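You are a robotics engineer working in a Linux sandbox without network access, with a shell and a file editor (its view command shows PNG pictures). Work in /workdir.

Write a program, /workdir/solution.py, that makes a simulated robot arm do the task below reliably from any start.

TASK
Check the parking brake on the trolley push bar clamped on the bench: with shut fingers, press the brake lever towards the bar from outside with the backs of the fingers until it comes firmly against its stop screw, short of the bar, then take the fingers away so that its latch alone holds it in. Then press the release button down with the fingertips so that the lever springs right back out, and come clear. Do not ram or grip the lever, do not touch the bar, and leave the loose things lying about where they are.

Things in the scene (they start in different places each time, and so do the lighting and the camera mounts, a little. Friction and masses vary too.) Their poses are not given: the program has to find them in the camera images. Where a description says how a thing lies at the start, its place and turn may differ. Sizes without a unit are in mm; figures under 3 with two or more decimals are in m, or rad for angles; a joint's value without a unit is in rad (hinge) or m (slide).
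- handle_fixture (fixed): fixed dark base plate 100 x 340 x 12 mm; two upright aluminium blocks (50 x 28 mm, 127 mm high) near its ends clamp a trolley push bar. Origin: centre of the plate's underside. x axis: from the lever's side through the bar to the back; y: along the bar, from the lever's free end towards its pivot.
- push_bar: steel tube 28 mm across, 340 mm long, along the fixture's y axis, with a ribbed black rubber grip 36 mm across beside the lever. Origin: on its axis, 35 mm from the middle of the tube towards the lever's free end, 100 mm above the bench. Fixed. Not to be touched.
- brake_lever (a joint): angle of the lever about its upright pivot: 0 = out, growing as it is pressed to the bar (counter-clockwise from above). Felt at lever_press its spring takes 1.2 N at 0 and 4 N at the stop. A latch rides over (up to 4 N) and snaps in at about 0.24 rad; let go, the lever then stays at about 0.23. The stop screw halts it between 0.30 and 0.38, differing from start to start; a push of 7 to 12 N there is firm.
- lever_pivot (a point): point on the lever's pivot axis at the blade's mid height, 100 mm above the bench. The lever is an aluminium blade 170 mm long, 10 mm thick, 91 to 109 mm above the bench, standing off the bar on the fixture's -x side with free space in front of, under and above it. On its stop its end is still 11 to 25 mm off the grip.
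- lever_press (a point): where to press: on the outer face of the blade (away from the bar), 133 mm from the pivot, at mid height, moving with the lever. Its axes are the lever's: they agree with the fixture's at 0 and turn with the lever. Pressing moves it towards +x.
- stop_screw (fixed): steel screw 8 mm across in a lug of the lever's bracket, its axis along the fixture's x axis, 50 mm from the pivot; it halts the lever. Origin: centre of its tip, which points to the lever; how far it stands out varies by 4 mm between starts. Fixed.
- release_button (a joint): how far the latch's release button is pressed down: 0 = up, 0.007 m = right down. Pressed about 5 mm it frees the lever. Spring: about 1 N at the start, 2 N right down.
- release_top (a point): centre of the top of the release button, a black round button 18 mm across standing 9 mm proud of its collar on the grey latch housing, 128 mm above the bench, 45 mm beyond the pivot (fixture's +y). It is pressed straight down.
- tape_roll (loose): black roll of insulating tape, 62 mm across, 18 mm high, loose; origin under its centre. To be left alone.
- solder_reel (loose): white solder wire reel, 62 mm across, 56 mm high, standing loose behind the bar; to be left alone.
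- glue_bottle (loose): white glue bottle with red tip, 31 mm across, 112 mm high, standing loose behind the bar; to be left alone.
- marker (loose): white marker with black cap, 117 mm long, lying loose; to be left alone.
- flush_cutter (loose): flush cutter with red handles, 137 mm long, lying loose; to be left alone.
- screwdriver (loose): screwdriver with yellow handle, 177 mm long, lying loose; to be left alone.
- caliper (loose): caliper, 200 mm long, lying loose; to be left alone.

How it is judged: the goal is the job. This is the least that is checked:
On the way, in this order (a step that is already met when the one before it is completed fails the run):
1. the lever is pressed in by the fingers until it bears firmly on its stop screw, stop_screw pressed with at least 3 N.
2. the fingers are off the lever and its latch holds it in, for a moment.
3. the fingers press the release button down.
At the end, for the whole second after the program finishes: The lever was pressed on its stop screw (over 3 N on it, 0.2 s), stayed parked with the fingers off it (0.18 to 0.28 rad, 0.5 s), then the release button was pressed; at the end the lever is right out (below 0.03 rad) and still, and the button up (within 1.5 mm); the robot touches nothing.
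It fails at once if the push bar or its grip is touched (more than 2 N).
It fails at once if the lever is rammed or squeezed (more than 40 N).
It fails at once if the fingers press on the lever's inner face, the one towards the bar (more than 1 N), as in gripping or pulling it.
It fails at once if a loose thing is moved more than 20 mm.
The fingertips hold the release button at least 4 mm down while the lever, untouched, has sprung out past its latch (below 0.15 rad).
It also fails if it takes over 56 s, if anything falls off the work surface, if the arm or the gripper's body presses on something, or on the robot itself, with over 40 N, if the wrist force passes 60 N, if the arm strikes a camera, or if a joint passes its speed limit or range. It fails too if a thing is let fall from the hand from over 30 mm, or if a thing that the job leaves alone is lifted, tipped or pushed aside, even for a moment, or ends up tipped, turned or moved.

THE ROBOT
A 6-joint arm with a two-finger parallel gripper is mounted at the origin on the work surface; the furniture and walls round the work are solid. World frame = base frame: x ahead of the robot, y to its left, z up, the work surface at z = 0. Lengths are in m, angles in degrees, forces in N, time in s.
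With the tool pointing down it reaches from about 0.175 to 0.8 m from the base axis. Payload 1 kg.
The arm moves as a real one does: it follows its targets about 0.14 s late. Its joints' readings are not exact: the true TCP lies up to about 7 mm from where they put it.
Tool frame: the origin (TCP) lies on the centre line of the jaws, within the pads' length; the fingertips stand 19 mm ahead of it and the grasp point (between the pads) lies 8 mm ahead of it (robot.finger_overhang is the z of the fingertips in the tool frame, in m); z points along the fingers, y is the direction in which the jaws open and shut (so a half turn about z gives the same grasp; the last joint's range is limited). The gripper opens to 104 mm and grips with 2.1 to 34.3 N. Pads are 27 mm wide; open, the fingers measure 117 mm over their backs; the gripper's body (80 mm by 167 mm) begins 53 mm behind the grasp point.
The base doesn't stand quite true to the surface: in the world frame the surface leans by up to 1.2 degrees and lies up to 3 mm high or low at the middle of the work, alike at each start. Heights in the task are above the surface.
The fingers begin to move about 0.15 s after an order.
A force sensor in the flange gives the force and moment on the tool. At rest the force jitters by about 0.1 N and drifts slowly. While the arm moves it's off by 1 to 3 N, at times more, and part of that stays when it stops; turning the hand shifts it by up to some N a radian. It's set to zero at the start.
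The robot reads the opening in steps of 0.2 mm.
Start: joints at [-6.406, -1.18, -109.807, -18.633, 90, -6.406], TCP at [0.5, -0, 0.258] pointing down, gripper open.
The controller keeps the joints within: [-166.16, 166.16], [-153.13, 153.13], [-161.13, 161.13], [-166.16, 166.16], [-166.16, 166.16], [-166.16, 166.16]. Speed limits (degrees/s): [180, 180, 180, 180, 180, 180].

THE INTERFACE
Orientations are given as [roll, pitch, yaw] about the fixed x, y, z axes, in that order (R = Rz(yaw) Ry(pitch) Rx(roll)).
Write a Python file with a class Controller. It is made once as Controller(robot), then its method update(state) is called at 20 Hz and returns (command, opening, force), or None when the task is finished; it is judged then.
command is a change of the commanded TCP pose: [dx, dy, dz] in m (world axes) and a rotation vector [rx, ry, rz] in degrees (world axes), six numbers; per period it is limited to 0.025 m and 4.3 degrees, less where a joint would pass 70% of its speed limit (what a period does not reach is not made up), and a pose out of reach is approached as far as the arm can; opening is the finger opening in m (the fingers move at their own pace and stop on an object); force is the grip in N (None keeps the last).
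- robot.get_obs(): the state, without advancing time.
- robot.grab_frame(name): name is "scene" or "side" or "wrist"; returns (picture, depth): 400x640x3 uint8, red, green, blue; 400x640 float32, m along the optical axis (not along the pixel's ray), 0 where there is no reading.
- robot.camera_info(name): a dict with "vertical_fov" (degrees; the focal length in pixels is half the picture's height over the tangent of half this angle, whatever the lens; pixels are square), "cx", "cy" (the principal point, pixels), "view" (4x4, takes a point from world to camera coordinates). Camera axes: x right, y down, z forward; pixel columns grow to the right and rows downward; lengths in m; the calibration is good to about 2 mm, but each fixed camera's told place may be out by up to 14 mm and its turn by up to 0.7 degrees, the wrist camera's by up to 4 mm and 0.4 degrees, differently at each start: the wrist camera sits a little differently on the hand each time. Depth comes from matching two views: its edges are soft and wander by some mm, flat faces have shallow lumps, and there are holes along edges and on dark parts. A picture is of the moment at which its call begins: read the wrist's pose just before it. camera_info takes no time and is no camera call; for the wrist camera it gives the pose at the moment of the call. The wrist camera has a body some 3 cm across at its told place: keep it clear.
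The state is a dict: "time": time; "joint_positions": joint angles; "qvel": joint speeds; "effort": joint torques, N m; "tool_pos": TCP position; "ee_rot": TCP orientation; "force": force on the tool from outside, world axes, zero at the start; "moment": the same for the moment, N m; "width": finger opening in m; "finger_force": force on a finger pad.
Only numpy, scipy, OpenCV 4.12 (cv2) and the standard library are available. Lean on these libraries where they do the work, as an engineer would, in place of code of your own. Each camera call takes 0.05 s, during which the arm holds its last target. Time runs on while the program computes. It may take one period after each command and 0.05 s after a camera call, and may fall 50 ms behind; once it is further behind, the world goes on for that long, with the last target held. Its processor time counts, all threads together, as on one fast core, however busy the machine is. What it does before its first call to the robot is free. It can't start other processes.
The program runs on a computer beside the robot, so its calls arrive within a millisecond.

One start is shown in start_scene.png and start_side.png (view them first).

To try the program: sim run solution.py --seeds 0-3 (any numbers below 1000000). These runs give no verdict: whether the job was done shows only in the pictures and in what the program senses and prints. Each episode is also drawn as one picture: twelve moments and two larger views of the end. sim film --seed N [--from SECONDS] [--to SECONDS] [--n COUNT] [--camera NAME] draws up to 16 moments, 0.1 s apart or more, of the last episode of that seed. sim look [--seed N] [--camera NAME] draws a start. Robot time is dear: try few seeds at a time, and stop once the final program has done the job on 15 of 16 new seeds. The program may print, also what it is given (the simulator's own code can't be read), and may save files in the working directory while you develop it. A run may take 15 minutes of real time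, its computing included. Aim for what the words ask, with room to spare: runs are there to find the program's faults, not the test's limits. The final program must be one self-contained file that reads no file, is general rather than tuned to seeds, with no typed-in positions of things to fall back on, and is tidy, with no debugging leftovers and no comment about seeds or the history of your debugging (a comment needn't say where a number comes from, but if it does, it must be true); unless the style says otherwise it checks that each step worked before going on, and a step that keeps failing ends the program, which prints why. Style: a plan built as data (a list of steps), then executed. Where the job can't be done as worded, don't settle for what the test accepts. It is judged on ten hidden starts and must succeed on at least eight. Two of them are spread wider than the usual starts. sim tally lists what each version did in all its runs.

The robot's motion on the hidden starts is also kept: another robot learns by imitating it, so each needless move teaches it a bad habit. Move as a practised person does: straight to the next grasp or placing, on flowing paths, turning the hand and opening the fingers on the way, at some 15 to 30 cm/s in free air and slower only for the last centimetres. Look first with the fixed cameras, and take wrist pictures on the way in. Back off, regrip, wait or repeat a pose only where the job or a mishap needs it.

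View /workdir/start_scene.png

View /workdir/start_side.png

```bash
cd /workdir; ls -la; sim --help; sim run --help; sim look --help; sim film --help; python3 -V; nproc
```

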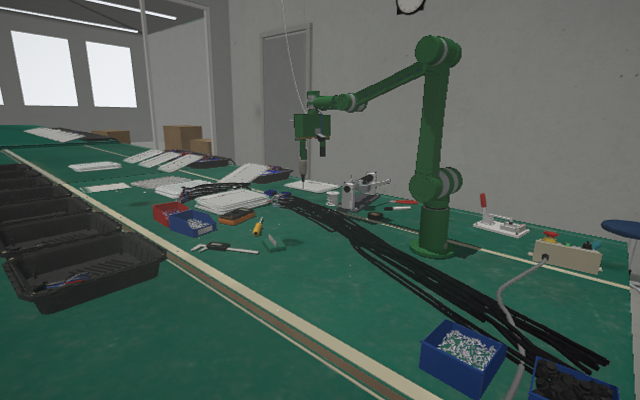

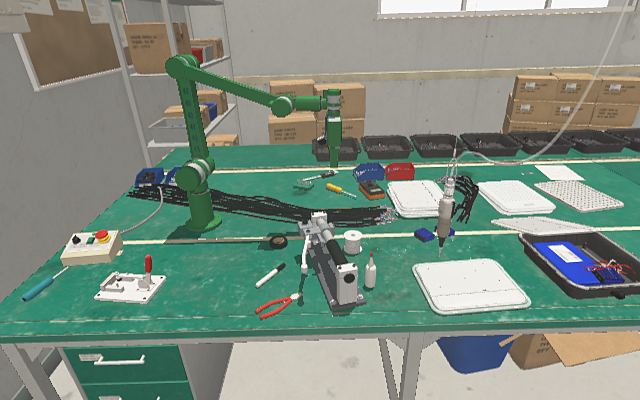

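```text
total 684
drwxr-xr-x  3 agent agent   4096 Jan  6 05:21 .
drwxr-xr-x 23 root  root    4096 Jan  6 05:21 ..
drwxr-xr-x  2 agent agent   4096 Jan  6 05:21 pics
-rw-r--r--  1 agent agent 310117 Jan  1  1970 start_scene.png
-rw-r--r--  1 agent agent 375987 Jan  1  1970 start_side.png
usage: sim [-h] {run,look,film,tally} ...

positional arguments:
  {run,look,film,tally}

options:
  -h, --help            show this help message and exit
usage: sim run [-h] [--seeds SEEDS] [--film] program

positional arguments:
  program

options:
  -h, --help     show this help message and exit
  --seeds SEEDS
  --film
usage: sim look [-h] [--seed SEED] [--camera CAMERA]

options:
  -h, --help       show this help message and exit
  --seed SEED
  --camera CAMERA
usage: sim film [-h] [--seed SEED] [--from START] [--to STOP] [--n N]
                [--camera CAMERA]

options:
  -h, --help       show this help message and exit
  --seed SEED
  --from START
  --to STOP
  --n N
  --camera CAMERA
Python 3.13.15
4
```

```bash
cd /workdir; mkdir -p d; cat > cap.py <<'E'
import numpy as np, pickle, time,os
class Controller:
    def __init__(s, robot):
        s.r=robot
        o=robot.get_obs(); print(o, robot.finger_overhang, [a for a in dir(robot) if a[0]!='_'])
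        d={'obs':o}
        for n in ('scene','side','wrist'):
            i=robot.camera_info(n); d[n]=(i,)+tuple(robot.grab_frame(n)); print(n,i)
        k=len(os.listdir('d'))
        pickle.dump(d,open('d/s%d_%d.pkl'%(k,int(time.time()*1000)%100000),'wb'))
    def update(s,st): return None
E
sim run cap.py --seeds 0-0; ls d pics
```

```text
seed 0: ran (1.45 s)
  peaks (forces smoothed over 0.04 s; joint_speed as a share of its limit): {'wrist_N': 0.02, 'joint_speed': 0.0}
  printed:
    {'time': 0.0, 'joint_positions': array([  -6.28354927,   -1.09849348, -109.80947447,  -18.34014785,
             90.10141053,   -6.40491198]), 'qvel': array([ 0.02570881, -0.00832829, -0.02336342, -0.00959518, -0.08203681,
           -0.00479849]), 'effort': array([-1.28158781e-01, -8.34776878e+00,  1.02154454e+01, -1.86374184e+00,
           -2.96514737e-02,  1.30335377e-03]), 'tool_pos': array([0.49915904, 0.00147708, 0.25599782]), 'ee_rot': array([-1.79857854e+02,  3.57205758e-01,  1.21477631e-01]), 'force': array([0., 0., 0.]), 'moment': array([-5.33934054e-05, -7.51262272e-04,  4.54446361e-04]), 'finger_force': 0.0, 'width': 0.10368} 0.019 ['IKError', 'camera_info', 'finger_overhang', 'get_obs', 'grab_frame']
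    scene {'vertical_fov': 61.96017751681296, 'cx': 316.1940061217143, 'cy': 195.28766660346793, 'view': array([[-0.77427788, -0.63241237, -0.02341715,  0.33392846],
           [-0.14700924,  0.21573126, -0.9653229 ,  0.1624961 ],
           [ 0.61553395, -0.74398563, -0.2600064 ,  1.04868924],
           [ 0.        ,  0.        ,  0.        ,  1.        ]])}
    side {'vertical_fov': 58.639543317396296, 'cx': 322.58574650507904, 'cy': 203.16814589425104, 'view': array([[ 0.99863479, -0.03480165, -0.03895397, -0.46521163],
           [-0.05005541, -0.42436087, -0.90410857,  0.11128429],
           [ 0.01493393,  0.90482412, -0.42552354,  1.35871217],
           [ 0.        ,  0.        ,  0.        ,  1.        ]])}
    wrist {'vertical_fov': 67.44872663043182, 'cx': 324.6267000813799, 'cy': 198.9435325269727, 'view': array([[ 3.05212859e-03, -9.99993822e-01, -1.74358622e-03,
            -5.83196886e-03],
           [-9.55002610e-01, -3.43192048e-03,  2.96577540e-01,
             4.37957264e-01],
           [-2.96581692e-01,  7.59936600e-04, -9.55007185e-01,
             5.37195398e-01],
           [ 0.00000000e+00,  0.00000000e+00,  0.00000000e+00,
             1.00000000e+00]])}
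1 run
d:
s0_15693.pkl

pics:
```

```bash
cd /workdir; sim run cap.py --seeds 1-7 | grep -E "^seed"; ls -t d pics; cat > v.py <<'E'
import pickle,glob,cv2,numpy as np
fs=sorted(glob.glob('d/s*.pkl'))
ims=[]
for f in fs:
    d=pickle.load(open(f,'rb'))
    ims.append(d['side'][1][...,::-1])
    for n in ('scene','side','wrist'):
        print(f,n,np.linalg.inv(d[n][0]['view'])[:3,3].round(3))
cv2.imwrite('a.png',np.vstack([np.hstack([cv2.resize(i[130:380,150:550],None,fx=1.25,fy=1.25) for i in ims[k:k+3]]) for k in (0,3,5)]))
d=pickle.load(open(fs[0],'rb'))
rows=[]
for n in ('scene','side','wrist'):
    dep=d[n][2]; c=cv2.applyColorMap(np.uint8(np.clip(dep/(0.8 if n=='wrist' else 2.2),0,1)*255),cv2.COLORMAP_TURBO); c[dep==0]=0
    rows.append(np.hstack([d[n][1][...,::-1],c]))
cv2.imwrite('b.png',np.vstack(rows))
E
python3 v.py
```

View /workdir/a.png

View /workdir/b.png

```text
seed 1: ran (1.45 s)
seed 2: ran (1.45 s)
seed 3: ran (1.45 s)
seed 4: ran (1.45 s)
seed 5: ran (1.45 s)
seed 6: ran (1.45 s)
seed 7: ran (1.45 s)
d:
s7_38064.pkl
s6_37797.pkl
s5_37678.pkl
s4_32960.pkl
s3_32447.pkl
s2_32428.pkl
s1_32285.pkl
s0_15693.pkl

pics:
d/s0_15693.pkl scene [-0.363  0.956  0.437]
d/s0_15693.pkl side [ 0.45  -1.198  0.661]
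d/s0_15693.pkl wrist [ 0.578 -0.005  0.383]
d/s1_32285.pkl scene [-0.358  0.976  0.443]
d/s1_32285.pkl side [ 0.45  -1.193  0.679]
d/s1_32285.pkl wrist [ 0.578 -0.005  0.383]
d/s2_32428.pkl scene [-0.343  0.977  0.432]
d/s2_32428.pkl side [ 0.468 -1.194  0.685]
d/s2_32428.pkl wrist [ 0.578 -0.005  0.383]
d/s3_32447.pkl scene [-0.37   0.962  0.438]
d/s3_32447.pkl side [ 0.475 -1.195  0.681]
d/s3_32447.pkl wrist [ 0.578 -0.005  0.383]
d/s4_32960.pkl scene [-0.352  0.984  0.461]
d/s4_32960.pkl side [ 0.457 -1.196  0.686]
d/s4_32960.pkl wrist [ 0.578 -0.005  0.383]
d/s5_37678.pkl scene [-0.352  0.989  0.435]
d/s5_37678.pkl side [ 0.474 -1.205  0.675]
d/s5_37678.pkl wrist [ 0.578 -0.005  0.383]
d/s6_37797.pkl scene [-0.343  0.991  0.462]
d/s6_37797.pkl side [ 0.45  -1.196  0.691]
d/s6_37797.pkl wrist [ 0.578 -0.005  0.383]
d/s7_38064.pkl scene [-0.379  0.97   0.43 ]
d/s7_38064.pkl side [ 0.45  -1.213  0.66 ]
d/s7_38064.pkl wrist [ 0.578 -0.005  0.383]
```

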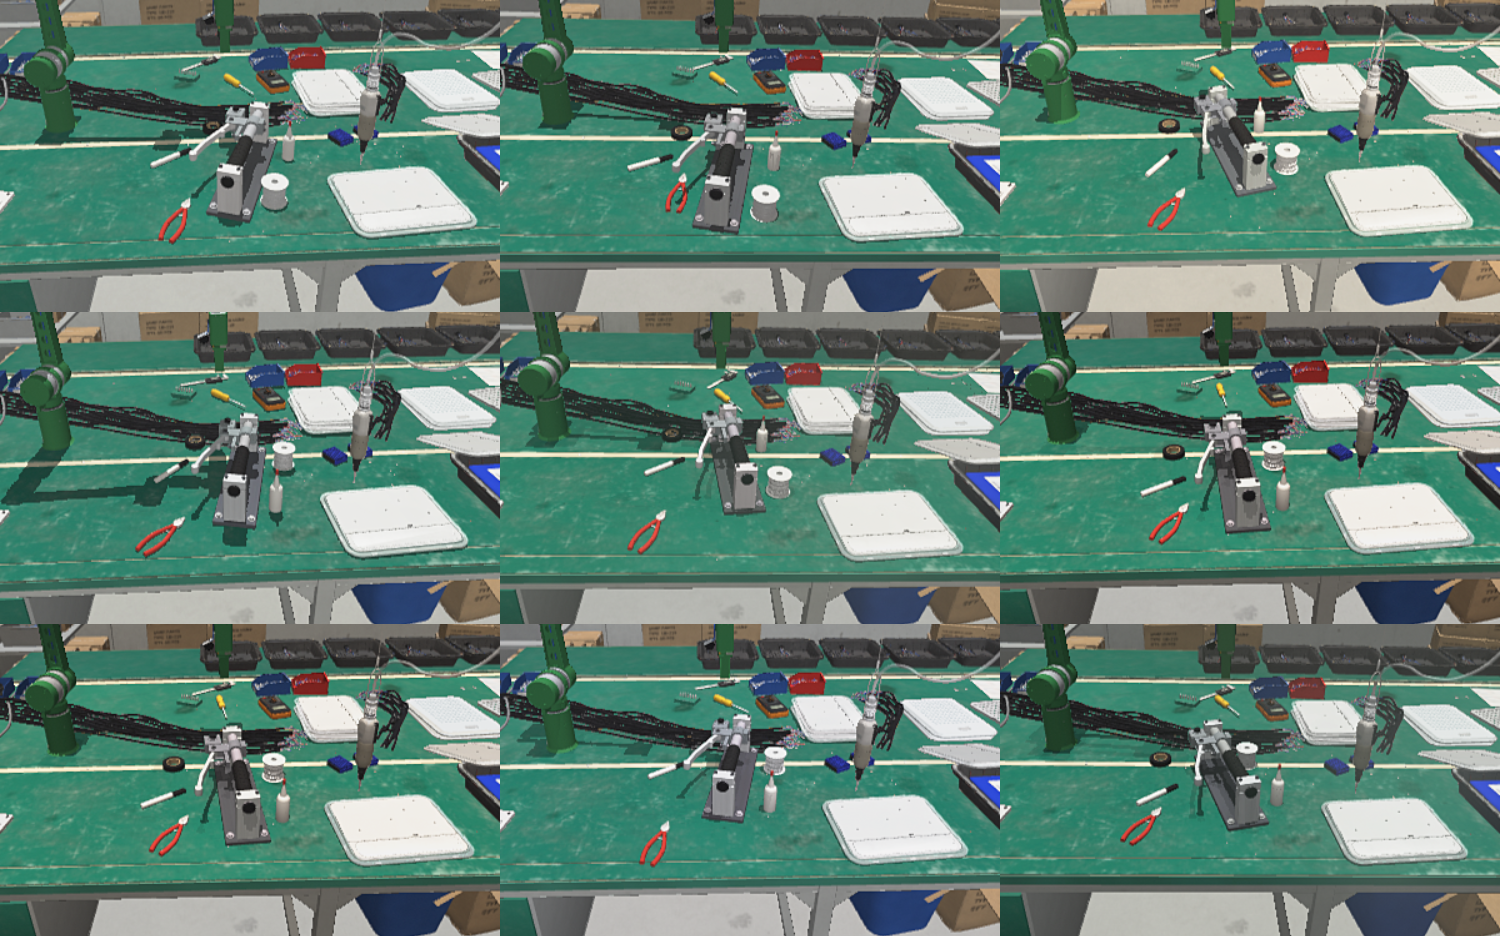

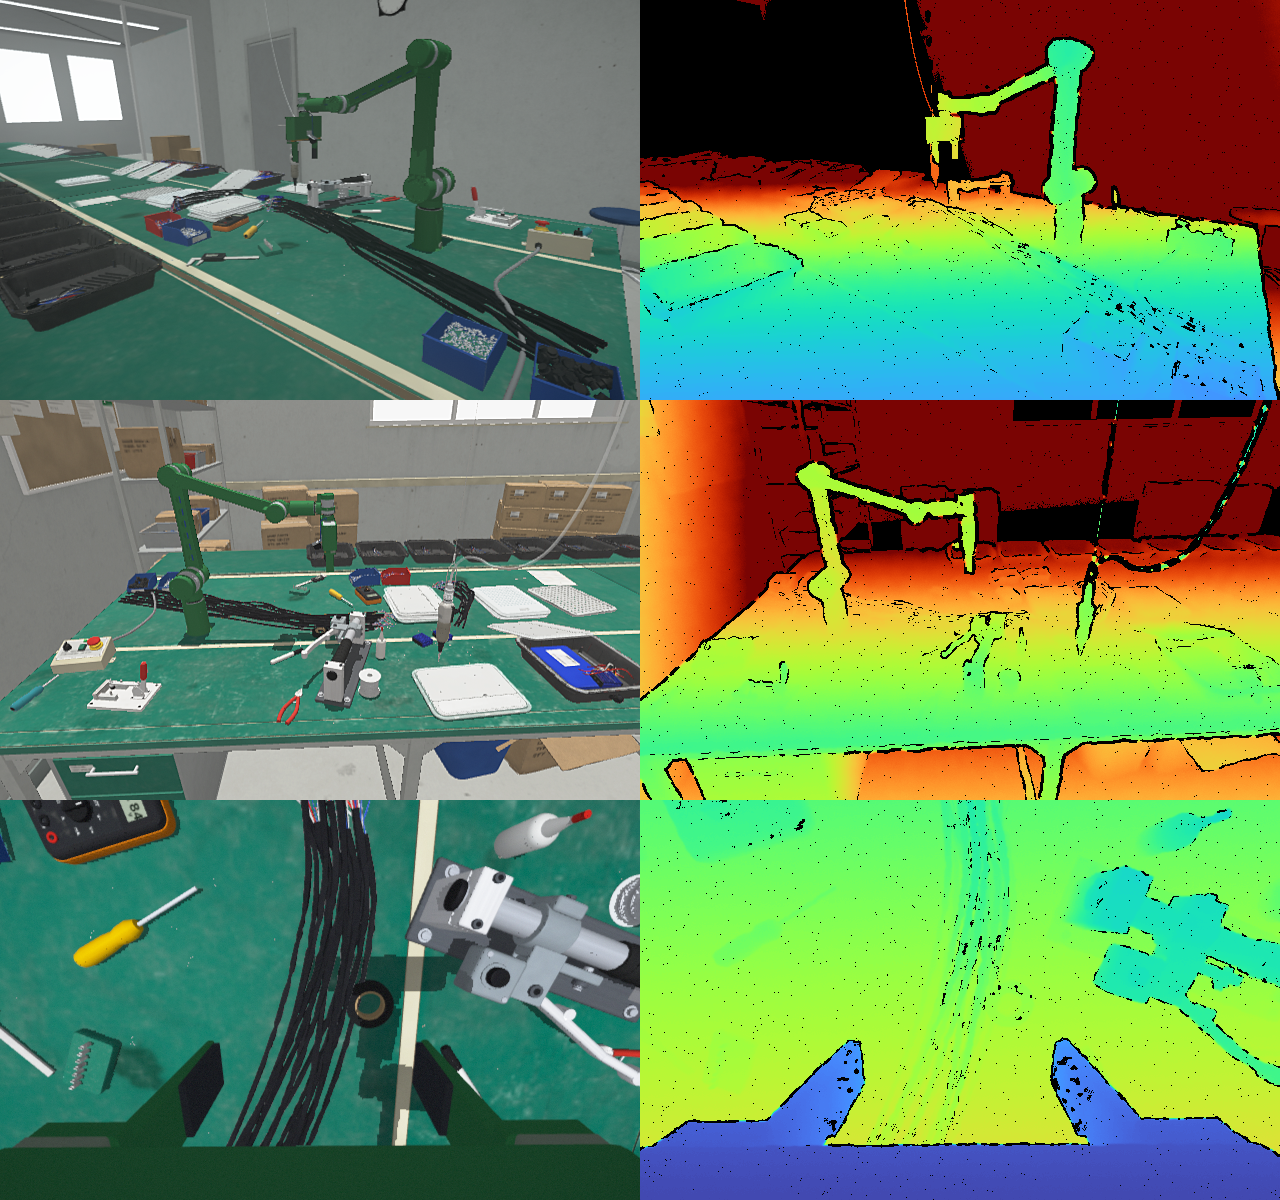

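```bash
cd /workdir; cat > u.py <<'E'
import pickle,glob,cv2,numpy as np
def cloud(info,dep):
    f=200/np.tan(np.radians(info['vertical_fov'])/2)
    v,u=np.mgrid[:400,:640]
    P=np.stack([(u-info['cx'])/f*dep,(v-info['cy'])/f*dep,dep],-1)
    T=np.linalg.inv(info['view'])
    return P@T[:3,:3].T+T[:3,3]
def top(P,C,x0,x1,y0,y1,res,zl=(0,.15),r=1):
    H=int((x1-x0)/res);W=int((y1-y0)/res)
    im=np.zeros((H,W,3),np.uint8);hm=im.copy()
    o=np.argsort(P[:,2]);P=P[o];C=C[o]
    i=((x1-P[:,0])/res).astype(int);j=((y1-P[:,1])/res).astype(int)
    m=(i>=0)&(i<H-r)&(j>=0)&(j<W-r)&(P[:,2]<.2)
    col=cv2.applyColorMap(np.uint8(np.clip((P[m,2]-zl[0])/(zl[1]-zl[0]),0,1)*255)[:,None],cv2.COLORMAP_TURBO)[:,0]
    ii=(i[m][:,None]+np.repeat(np.arange(r),r)).ravel();jj=(j[m][:,None]+np.tile(np.arange(r),r)).ravel()
    im[ii,jj]=np.repeat(C[m][:,::-1],r*r,0);hm[ii,jj]=np.repeat(col,r*r,0)
    return im,hm
E
cat > v.py <<'E'
from u import *
rows=[]
for f in sorted(glob.glob('d/s*.pkl'))[:4]:
    d=pickle.load(open(f,'rb'));r=[]
    for n in ('side','scene','wrist'):
        i,im,dep=d[n];P=cloud(i,dep)[dep>0];C=im[dep>0]
        r.append(top(P,C,.3,.65,-.55,0,.001,r=3)[1])
    rows.append(np.hstack(r))
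cv2.imwrite('a.png',np.vstack(rows))
E
python3 v.py
```

View /workdir/a.png

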